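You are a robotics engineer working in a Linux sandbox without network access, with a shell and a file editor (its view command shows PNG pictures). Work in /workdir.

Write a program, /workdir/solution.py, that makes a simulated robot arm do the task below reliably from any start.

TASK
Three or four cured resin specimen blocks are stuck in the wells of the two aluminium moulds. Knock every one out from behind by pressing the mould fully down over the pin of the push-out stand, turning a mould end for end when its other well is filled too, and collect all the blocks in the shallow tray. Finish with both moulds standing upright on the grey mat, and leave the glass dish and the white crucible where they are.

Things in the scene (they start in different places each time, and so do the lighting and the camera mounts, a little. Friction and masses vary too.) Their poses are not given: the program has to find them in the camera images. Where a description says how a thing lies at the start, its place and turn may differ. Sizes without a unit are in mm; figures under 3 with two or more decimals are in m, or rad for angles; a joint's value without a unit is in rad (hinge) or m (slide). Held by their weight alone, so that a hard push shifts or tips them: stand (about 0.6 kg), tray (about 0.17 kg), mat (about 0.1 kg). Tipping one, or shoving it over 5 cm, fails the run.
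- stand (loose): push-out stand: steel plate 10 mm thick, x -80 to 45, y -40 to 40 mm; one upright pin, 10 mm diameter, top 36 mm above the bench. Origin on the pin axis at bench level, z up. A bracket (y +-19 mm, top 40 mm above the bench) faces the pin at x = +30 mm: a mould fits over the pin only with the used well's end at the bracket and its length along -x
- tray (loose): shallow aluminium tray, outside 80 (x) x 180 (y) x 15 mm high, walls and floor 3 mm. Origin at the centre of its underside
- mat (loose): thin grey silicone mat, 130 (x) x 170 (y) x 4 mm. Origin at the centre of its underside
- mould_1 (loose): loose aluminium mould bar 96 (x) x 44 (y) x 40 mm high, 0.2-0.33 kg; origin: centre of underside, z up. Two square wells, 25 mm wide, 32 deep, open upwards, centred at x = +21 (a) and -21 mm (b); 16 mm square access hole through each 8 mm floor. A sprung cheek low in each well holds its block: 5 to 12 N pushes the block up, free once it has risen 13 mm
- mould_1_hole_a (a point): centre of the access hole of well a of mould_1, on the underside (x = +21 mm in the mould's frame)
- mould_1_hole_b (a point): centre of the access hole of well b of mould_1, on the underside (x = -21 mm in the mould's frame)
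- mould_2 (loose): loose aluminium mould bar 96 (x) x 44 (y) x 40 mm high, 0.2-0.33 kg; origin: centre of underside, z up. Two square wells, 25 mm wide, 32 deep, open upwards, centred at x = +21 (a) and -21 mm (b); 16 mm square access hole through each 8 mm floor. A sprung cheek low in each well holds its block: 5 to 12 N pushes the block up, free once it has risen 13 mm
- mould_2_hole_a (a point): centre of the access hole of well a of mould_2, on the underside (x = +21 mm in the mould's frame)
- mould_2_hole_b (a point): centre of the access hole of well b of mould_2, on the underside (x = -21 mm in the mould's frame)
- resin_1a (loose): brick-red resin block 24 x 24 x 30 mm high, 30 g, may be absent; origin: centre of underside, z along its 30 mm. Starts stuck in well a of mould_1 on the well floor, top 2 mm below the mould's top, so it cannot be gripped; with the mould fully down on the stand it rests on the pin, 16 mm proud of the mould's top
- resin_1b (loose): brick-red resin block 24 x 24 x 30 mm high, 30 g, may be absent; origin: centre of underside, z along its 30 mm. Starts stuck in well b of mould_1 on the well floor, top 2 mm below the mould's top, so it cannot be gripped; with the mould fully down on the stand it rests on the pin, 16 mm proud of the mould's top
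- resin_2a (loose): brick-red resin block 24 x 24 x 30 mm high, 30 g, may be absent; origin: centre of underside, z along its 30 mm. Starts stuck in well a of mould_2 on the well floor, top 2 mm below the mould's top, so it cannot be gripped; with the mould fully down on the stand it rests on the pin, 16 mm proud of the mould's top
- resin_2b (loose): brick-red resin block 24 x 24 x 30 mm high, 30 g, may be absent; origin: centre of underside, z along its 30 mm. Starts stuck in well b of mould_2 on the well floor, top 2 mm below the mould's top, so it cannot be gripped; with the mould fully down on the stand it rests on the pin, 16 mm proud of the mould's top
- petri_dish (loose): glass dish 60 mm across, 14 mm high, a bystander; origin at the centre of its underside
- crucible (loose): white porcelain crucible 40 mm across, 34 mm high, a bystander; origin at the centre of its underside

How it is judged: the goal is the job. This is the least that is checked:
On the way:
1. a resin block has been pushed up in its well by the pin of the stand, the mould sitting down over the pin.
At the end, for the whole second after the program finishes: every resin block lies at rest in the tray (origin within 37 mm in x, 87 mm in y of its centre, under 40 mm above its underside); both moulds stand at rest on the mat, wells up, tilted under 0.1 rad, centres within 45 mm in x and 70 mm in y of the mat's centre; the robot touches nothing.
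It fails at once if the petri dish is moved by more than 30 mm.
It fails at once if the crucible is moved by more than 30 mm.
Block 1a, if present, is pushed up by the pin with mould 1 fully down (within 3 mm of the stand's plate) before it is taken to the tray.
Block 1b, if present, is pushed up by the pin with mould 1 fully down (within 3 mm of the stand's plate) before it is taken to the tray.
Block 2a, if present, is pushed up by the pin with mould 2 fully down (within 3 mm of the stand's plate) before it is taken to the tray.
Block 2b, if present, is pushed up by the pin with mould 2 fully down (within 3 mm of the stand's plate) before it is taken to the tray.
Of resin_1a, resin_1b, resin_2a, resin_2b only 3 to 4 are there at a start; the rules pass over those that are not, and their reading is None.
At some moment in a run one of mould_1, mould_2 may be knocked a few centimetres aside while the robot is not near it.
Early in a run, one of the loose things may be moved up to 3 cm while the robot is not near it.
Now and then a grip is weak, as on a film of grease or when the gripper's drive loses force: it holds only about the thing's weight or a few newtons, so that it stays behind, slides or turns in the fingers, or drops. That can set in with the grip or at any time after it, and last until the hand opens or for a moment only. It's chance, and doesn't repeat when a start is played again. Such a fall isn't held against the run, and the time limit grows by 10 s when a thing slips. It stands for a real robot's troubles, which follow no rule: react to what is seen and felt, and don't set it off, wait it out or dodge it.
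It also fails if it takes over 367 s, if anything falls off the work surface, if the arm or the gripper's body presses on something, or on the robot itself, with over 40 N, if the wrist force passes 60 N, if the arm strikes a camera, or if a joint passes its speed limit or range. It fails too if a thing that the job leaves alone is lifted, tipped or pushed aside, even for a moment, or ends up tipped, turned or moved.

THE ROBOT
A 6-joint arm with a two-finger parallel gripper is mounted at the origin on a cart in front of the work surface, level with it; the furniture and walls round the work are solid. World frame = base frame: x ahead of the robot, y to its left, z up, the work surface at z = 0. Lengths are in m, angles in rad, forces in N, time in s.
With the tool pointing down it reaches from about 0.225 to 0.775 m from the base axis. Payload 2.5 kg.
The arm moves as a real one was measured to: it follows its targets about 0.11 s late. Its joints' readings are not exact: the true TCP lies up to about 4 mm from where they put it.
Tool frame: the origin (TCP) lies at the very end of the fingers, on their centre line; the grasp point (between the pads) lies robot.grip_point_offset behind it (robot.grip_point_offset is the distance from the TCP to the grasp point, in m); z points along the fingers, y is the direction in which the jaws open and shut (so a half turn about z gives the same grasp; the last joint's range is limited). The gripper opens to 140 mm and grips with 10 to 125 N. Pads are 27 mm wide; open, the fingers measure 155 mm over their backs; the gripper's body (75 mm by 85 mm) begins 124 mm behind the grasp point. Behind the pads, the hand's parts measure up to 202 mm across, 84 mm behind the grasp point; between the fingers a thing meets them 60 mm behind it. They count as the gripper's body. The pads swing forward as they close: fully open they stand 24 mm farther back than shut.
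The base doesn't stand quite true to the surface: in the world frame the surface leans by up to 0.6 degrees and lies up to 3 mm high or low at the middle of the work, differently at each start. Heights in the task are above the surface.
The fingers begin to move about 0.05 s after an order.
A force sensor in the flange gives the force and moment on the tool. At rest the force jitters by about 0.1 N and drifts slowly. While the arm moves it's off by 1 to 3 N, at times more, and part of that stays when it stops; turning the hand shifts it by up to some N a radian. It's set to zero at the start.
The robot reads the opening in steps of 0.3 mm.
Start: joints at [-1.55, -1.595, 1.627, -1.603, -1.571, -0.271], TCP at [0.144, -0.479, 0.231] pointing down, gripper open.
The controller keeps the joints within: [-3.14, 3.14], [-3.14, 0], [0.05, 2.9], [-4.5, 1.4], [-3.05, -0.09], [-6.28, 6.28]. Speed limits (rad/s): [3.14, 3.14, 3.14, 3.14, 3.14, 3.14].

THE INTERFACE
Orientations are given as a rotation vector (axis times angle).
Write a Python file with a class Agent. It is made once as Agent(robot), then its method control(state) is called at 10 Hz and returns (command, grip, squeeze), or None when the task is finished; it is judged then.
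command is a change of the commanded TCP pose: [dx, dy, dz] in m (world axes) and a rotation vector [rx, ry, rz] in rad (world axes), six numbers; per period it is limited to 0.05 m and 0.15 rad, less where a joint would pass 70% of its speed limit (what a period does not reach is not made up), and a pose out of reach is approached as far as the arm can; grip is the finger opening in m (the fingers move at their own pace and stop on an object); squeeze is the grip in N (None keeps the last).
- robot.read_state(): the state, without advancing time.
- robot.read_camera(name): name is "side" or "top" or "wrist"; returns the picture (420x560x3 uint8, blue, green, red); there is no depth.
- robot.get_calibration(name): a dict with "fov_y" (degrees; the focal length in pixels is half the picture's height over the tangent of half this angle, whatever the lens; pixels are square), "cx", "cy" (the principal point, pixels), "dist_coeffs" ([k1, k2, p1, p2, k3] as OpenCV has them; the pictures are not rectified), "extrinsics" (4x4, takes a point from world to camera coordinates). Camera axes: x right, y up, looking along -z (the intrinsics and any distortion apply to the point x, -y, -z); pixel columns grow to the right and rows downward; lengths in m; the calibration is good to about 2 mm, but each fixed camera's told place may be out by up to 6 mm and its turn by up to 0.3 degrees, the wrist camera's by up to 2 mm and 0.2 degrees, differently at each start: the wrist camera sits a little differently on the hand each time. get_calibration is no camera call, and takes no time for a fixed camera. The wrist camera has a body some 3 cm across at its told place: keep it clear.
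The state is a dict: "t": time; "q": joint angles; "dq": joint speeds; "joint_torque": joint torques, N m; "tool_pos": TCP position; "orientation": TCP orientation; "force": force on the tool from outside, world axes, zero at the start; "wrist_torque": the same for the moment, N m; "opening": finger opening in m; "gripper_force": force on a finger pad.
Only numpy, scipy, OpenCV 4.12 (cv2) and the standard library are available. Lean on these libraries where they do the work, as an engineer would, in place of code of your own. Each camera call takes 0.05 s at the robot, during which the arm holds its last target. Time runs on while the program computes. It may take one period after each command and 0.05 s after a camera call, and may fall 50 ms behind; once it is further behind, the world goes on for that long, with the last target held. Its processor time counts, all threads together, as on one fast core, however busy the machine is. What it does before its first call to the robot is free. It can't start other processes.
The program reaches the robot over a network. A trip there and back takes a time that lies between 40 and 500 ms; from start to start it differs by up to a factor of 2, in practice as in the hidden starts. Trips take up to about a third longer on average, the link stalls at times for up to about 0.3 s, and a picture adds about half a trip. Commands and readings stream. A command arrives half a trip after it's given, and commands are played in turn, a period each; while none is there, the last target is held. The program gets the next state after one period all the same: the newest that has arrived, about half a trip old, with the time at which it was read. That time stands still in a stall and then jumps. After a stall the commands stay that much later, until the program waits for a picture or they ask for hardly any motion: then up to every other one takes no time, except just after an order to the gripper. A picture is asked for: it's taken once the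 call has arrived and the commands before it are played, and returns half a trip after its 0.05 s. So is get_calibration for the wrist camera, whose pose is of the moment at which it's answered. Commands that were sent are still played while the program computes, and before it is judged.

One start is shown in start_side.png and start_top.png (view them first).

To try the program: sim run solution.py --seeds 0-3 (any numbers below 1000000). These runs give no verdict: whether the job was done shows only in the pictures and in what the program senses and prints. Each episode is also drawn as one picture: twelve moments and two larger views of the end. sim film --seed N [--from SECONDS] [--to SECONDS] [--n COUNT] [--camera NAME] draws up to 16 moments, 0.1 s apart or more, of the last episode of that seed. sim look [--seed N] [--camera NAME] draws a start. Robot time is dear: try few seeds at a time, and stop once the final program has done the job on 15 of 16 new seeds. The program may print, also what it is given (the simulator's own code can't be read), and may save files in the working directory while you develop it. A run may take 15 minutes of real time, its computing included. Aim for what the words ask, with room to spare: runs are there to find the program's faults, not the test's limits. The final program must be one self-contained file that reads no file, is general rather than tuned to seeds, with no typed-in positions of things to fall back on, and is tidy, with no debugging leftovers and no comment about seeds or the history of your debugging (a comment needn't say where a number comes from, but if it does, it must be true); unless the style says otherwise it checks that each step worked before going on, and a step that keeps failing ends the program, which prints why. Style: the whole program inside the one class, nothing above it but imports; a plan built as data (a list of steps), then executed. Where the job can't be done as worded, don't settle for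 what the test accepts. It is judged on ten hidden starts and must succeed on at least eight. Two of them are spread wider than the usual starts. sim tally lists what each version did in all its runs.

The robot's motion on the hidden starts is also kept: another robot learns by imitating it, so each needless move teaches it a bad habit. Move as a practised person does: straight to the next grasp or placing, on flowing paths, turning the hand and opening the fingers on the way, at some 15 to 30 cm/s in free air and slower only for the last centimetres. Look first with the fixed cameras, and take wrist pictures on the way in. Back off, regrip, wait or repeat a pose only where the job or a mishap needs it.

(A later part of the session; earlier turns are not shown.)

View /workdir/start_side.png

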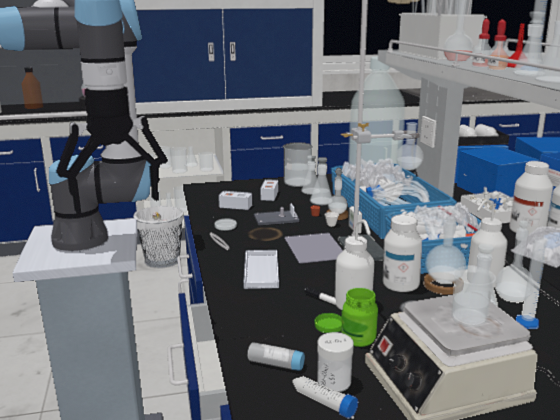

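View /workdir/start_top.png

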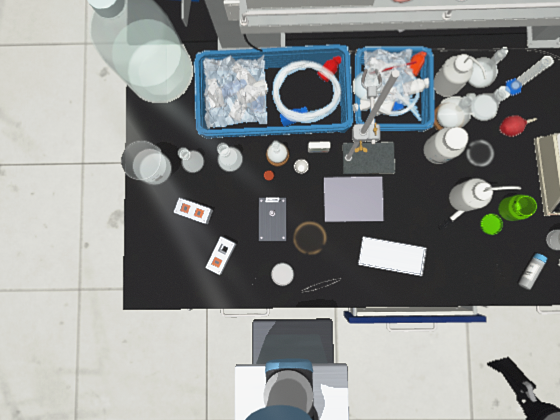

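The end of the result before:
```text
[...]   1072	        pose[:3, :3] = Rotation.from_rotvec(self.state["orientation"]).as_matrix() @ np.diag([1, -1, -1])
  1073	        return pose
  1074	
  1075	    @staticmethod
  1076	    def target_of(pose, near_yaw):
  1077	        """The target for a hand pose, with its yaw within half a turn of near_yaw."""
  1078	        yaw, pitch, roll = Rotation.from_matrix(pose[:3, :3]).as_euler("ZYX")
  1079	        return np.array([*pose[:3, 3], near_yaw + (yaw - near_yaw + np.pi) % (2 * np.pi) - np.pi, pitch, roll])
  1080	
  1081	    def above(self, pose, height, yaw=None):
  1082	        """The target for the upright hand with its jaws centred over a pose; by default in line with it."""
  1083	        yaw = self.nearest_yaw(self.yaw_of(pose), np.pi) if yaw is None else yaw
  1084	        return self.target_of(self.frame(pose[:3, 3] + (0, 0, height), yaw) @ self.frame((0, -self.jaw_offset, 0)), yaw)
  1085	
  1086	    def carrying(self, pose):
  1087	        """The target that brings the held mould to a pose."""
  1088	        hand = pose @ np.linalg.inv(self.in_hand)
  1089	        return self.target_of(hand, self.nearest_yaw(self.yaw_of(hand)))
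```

```bash
cd /workdir && sed -n 246,325p solution.py; echo ......; sed -n 783,862p solution.py; cat dev/t10.py; cat dev/wrap.py; cat dev/ends.py
```

```text
    def park_mould(self, index):
        """Stand the empty mould on the mat, beside the other."""
        mould = self.moulds[index]
        yield from self.travel(self.raised(self.carrying(self.mat_place(mould)), self.CARRY_HEIGHT))
        view = yield from self.wrist_view()
        self.measure_held(view, exact=False)
        if mould.stuck:
            return True
        for other in self.moulds:
            if other is not mould and (other.parked or self.covers("mat", self.mat, other.pose[:3, 3])):
                if self.locate_mould(view, other, self.LIKELY) < self.LIKELY:
                    other.parked, other.astray, mould.astray = False, True, True
                    raise self.Mishap("the other mould is not where it was last seen")
                self.hide_box(view, "mould", other.pose)
        self.mat = self.locate(view, "mat", self.mat)
        if not (yield from self.set_down(mould, self.mat_place(mould), 0.002, 0.056)):
            mould.astray = True
            raise self.Mishap("the mould was not felt to stand on the mat")
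        mould.parked = True

    def inspect(self):
        """Lift the hand clear and check that both moulds stand well on the mat."""
        yield from self.move((self.raised(self.target, self.mat[2, 3] + 0.11 - self.target[2]), self.NEAR))
        view = yield from self.wrist_view()
        for mould in self.moulds:
            mould.astray = self.locate_mould(view, mould, self.LIKELY) < self.LIKELY
        offsets = np.abs(self.apply(np.linalg.inv(self.mat), [mould.pose[:3, 3] for mould in self.moulds]))[:, :2]
        if any(mould.astray for mould in self.moulds) or np.any(offsets > (0.022, 0.062)):
            for mould in self.moulds:
                mould.parked = self.well_placed(mould) and not mould.astray
            raise self.Mishap("a mould is out of place on the mat")

    # ---------------------------------------------------------------- steps that put a mishap right

    def fetch_block(self):
        """Find the block that slipped and grip it again, unless it fell well inside the tray."""
        guess, view = yield from self.search_block()
        if self.distance(guess, view.hand) > 0.015:
            yield from self.travel(self.above(guess, self.LOOK_HEIGHT, self.target[3]))
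            view = yield from self.wrist_view()
            self.hide_known_blocks(view)
        block, doubtful = self.block_in_well(view), False
        heights, sunk = (0.0032,), self.PULLED_HANG - 0.003
        if block is None:
            best = max((fit for kind in ("block", "lying block") for fit in self.candidates(view, kind, guess, 0.025, 88)),
                       key=lambda fit: fit.score)
            block, doubtful = self.level(best.pose) if best.score > 0.4 else guess, best.score < 0.7
            block[2, 3] = self.ground(block[:3, 3])
            heights, sunk = (0.011, 0.018), 0.0
        x, y, _ = self.apply(np.linalg.inv(self.tray), block[:3, 3])
        if abs(x) < 0.018 and abs(y) < 0.068:
            self.stored.append((x, y, 0.019))
            self.lost_block = None
            return True
        yaws = sorted((self.nearest_yaw(self.yaw_of(block) + turn, np.pi) for turn in (0, np.pi / 2)),
                      key=lambda yaw: abs(yaw - self.target[3]))
        options = [(self.frame(block[:3, 3] + (0, 0, height), yaw) @ self.frame((0, -self.jaw_offset, 0)), opening)
                   for height in heights for opening in (0.05, 0.038) for yaw in yaws]
        width = yield from self.grip(options, np.concatenate([self.obstacles(), self.clutter]), self.BLOCK_SQUEEZE, doubtful)
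        if not 0.020 < width < 0.040:
            self.lost_block = block
            yield from self.release(self.MOULD_OPENING)
            raise self.Mishap("the fingers missed the block")
        self.lost_block, self.block_hang = None, sunk + self.state["tool_pos"][2] - block[2, 3]

    def grasp_fallen(self, index):
        """Grip a fallen mould by its ends, leaning towards its wells so that it can be rolled upright."""
        mould = self.moulds[index]
        along = self.frame(mould.pose[:3, 3], self.yaw_of(mould.pose), -np.arcsin(mould.pose[2, 0]))
        along[:3, 3] = self.apply(mould.pose, (0, 0, self.MOULD_TOP / 2))
        lean = -np.copysign(np.radians(33), mould.pose[:3, 2] @ along[:3, 1])
        quarter = self.nearest_yaw(self.yaw_of(along) + np.pi / 2, np.pi) - self.yaw_of(along)
        opening = 0.116
        grasp = along @ self.frame(roll=lean) @ self.frame((0, 0, -0.003 - self.pad_setback(0.096)), quarter)
        yield from self.travel(self.target_of(grasp @ self.frame((0, 0, 0.09)), self.target[3]), opening)
        width = yield from self.grip([(grasp, opening)], self.obstacles(mould), self.FIRM_SQUEEZE, doubtful=True)
        if not 0.09 < width < 0.10:
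            mould.pose = self.level(mould.pose)
            yield from self.release(opening)
            raise self.Mishap(f"the jaws shut to {width * 1000:.0f} mm, which is not a mould's length")
......
    def hide_known_blocks(self, view):
        for mould in self.moulds:
            for well in mould.stuck:
                self.hide_box(view, "block", mould.pose @ self.frame((well * self.WELL_X, 0, 0.008)), margin=3)
        for x, y, half in self.stored:
            corners = list(itertools.product((x - half, x + half), (y - half, y + half), (0, 0.034)))
            self.hide(view, self.apply(self.tray, corners), margin=4)

    def loose_blocks(self, view):
        """Rough poses of the patches of resin near the place of the loss that nothing known explains."""
        self.hide_known_blocks(view)
        resin = ((view.red > 100) & (view.free > 0)).astype(np.uint8)
        for operation, size in ((cv2.MORPH_CLOSE, 11), (cv2.MORPH_OPEN, 11)):
            resin = cv2.morphologyEx(resin, operation, np.ones((size, size), np.uint8))
        poses = []
        for centre in cv2.connectedComponentsWithStats(resin)[3][1:]:
            ray = np.linalg.solve(view.matrix[:, :3], (*centre, 1))
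            at_height = lambda z: view.eye + ray * (z - view.eye[2]) / ray[2]
            point = at_height(self.ground(at_height(self.stand[2, 3] + 0.04)) + 0.015)
            pose = self.frame((*point[:2], self.ground(point)))
            known = np.linalg.norm(self.red_clutter[:, :2] - point[:2], axis=1) < 0.018
            if self.distance(pose, self.lost_block) < 0.25 and not known.any():
                poses.append(pose)
        return poses

    def block_in_well(self, view):
        """The pose of a well's mouth if the lost block still stands in that well, else None."""
        for mould in self.moulds:
            for well in set(self.filled_wells(view, mould.pose)) - set(mould.stuck):
                mouth = mould.pose @ self.frame((well * self.WELL_X, 0, self.MOULD_TOP))
                fit = self.fit([view], "proud block", mouth, (0.002, 0.002, 0.003, 0.02, 0.01, 0.01))
                if fit.support > 0.5 and self.distance(fit.pose, mouth) < 0.004 and fit.pose[2, 3] < mouth[2, 3] + 0.005:
                    return mouth
        return None

    def filled_wells(self, view, pose):
        """The wells, +1 or -1 along the mould's x, in which resin shows."""
        grid = np.array([(x, y, self.MOULD_TOP) for x in np.linspace(-0.009, 0.009, 7) for y in np.linspace(-0.009, 0.009, 7)])
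        return [well for well in (1, -1)
                if (self.look_up(view, view.red, pose, grid + (well * self.WELL_X, 0, 0)) > 65).mean() > 0.3]

    # ---------------------------------------------------------------- pictures

    def make_view(self, name, picture, extrinsics):
        """A rectified picture with its projection; free marks the pixels that nothing known hides."""
        calibration = self.calibration[name]
        focal = picture.shape[0] / 2 / np.tan(np.radians(calibration["fov_y"]) / 2)
        lens = np.array([[focal, 0, calibration["cx"]], [0, focal, calibration["cy"]], [0, 0, 1]])
        colour = cv2.undistort(picture, lens, np.asarray(calibration["dist_coeffs"], float)).astype(np.float32)
        blue, green, red = cv2.split(colour)
        free = np.zeros(picture.shape[:2], np.uint8)
        free[4:-4, 4:-4] = 1
        return SimpleNamespace(colour=colour, grey=(blue + green + red) / 3, free=free,
                               tolerance=0.8 if name == "wrist" else 1.6,
                               red=255 * np.maximum(red - blue, 0) / (red + 20),
                               matrix=lens @ (np.diag([1, -1, -1, 1]) @ extrinsics)[:3],
                               eye=np.linalg.inv(extrinsics)[:3, 3])

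    @staticmethod
    def project(view, points):
        rays = np.asarray(points) @ view.matrix[:, :3].T + view.matrix[:, 3]
        return rays[..., :2] / np.maximum(rays[..., 2:], 1e-3)

    @staticmethod
    def sample(image, pixels):
        """The image at a 2-D array of pixel positions."""
        return cv2.remap(image, pixels.astype(np.float32), None, cv2.INTER_LINEAR)

    def look_up(self, view, image, pose, points):
        """The image where these points of a thing appear."""
        return self.sample(image, self.project(view, self.apply(pose, points))[None])[0]

    def shows(self, view, kind, pose):
        """Whether a thing's middle is in the picture and not masked."""
        return self.look_up(view, view.free, pose, [np.mean(self.BOX[kind], axis=0)])[0] > 0

    def hide(self, view, points, margin=2):
        """Mask the points' convex hull, grown by margin pixels."""
        hull = cv2.convexHull(np.rint(self.project(view, points)).astype(np.int32))
        cv2.fillConvexPoly(view.free, hull, 0)
from off import *
import os
a,v=load('82660',17);a.held=a.moulds[1];a.measure_held(v,False);t=time.time()
for f in a.candidates(v,'mould',a.moulds[0].pose,.07,60):print(round(f.support,2),round(f.score,2),pr(f.pose))
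print(time.time()-t)
# every saved picture: parked moulds and the mould under the hand, searched from knocked-aside guesses
rng=np.random.default_rng(0)
for d in('82660','38849','42338','68177'):
  for k in range(2,35):
    try:a,v=load(d,k)
    except Exception:continue
    held=a.state['opening']<.046 and a.state['opening']>.04
    if held:
        a.held=min(a.moulds,key=lambda m:(m.parked,not m.begun))
        try:a.measure_held(v,False)
        except Exception:continue
    for m in a.moulds:
        if m is a.held or a.distance(m.pose,v.hand)>.12:continue
        s0=a.locate_mould(v,m,.6);p0=m.pose;out=[]
        for i in range(3):
            an=rng.uniform(0,6.28);m.pose=a.frame((.045*np.cos(an),.045*np.sin(an),0))@p0@a.frame(yaw=rng.uniform(-.4,.4))
            s=a.locate_mould(v,m,.6);out.append('%.2f/%.0f'%(s,1000*a.distance(m.pose,p0)))
        m.pose=p0;print(d,k,'held' if held else '    ','%.2f'%s0,out)

import pickle, time, os
np.set_printoptions(precision=1, suppress=True, linewidth=200)
_Base = Agent
class Agent(_Base):
    def __init__(s, robot):
        s.tag = None; s.k = 0; s.tr=[]
        super().__init__(robot)
        s.tag = '%05d' % (int(abs(s.calibration['top']['extrinsics'][0,3])*1e7) % 100000)
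        os.makedirs(f'/workdir/dev/r{s.tag}', exist_ok=True); print('tag', s.tag)
    def note(s, *it):
        out=[]
        for i in it:
            if isinstance(i, np.ndarray) and i.shape==(4,4): out.append(str(i[:3,3]*1000)+str(Rotation.from_matrix(i[:3,:3]).as_euler('ZYX',degrees=True)))
            elif isinstance(i,(float,np.floating)): out.append('%.3g'%i)
            else: out.append(str(i))
        print('  %.1f #%d'%(s.state['t'],s.k), *out)
    def make_view(s, name, picture, extrinsics):
        s.k += 1
        pickle.dump(dict(name=name,picture=picture,ext=extrinsics,cal=s.calibration,state=s.state,stand=s.stand,tray=s.tray,mat=s.mat,moulds=s.moulds,in_hand=s.in_hand,held=s.held is not None), open(f'/workdir/dev/r{s.tag}/{s.k:03d}.pkl','wb'))
        return super().make_view(name, picture, extrinsics)
    def control(s, st):
        c = super().control(st)
        s.tr.append([st['t'],*st['tool_pos'],*s.target,st['opening'],st['gripper_force'],*st['force'],s.squeeze,s.opening])
        if c is None or len(s.tr)%10==0: np.save(f'/workdir/dev/r{s.tag}/trace.npy', np.array(s.tr))
        return c
    def candidates(s, view, kind, *a):
        r = super().candidates(view, kind, *a); b=max(r,key=lambda f:f.score); s.note(kind,b.support,b.score,b.spread,b.pose); return r
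    def measure_held(s, view, exact):
        super().measure_held(view, exact); s.note('held', s.in_hand, s.held.stuck)
    def locate_astray(s, v, m):
        super().locate_astray(v, m); s.note('astray', m.pose)
    def feel_towards(s, goal, until):
        z=s.target[2]; r = yield from super().feel_towards(goal, until); s.note('felt', r, 'from',z*1e3,'goal',goal[2]*1e3,'at',s.state['tool_pos'][2]*1e3); return r
    def make_plan(s):
        p=super().make_plan(); s.note('next',p[0]); return p
import cv2,numpy as np,sys,glob,os
o=[]
for s in sys.argv[1:]:
    f=max(glob.glob(f'pics/film_*_{s}.png'),key=os.path.getmtime);im=cv2.imread(f)[675:]
    t=np.hstack([im[:360,60:600],cv2.resize(im[110:350,700:1120],(630,360),interpolation=cv2.INTER_CUBIC)]);t=(255*(t/255.)**.75).astype('u1');cv2.putText(t,s,(5,25),0,.8,(0,255,255),2);o.append(t)
if len(o)%2:o.append(0*o[0])
cv2.imwrite('m.png',cv2.resize(np.vstack([np.hstack(o[i:i+2]) for i in range(0,len(o),2)]),None,fx=.85,fy=.85,interpolation=cv2.INTER_AREA))
```

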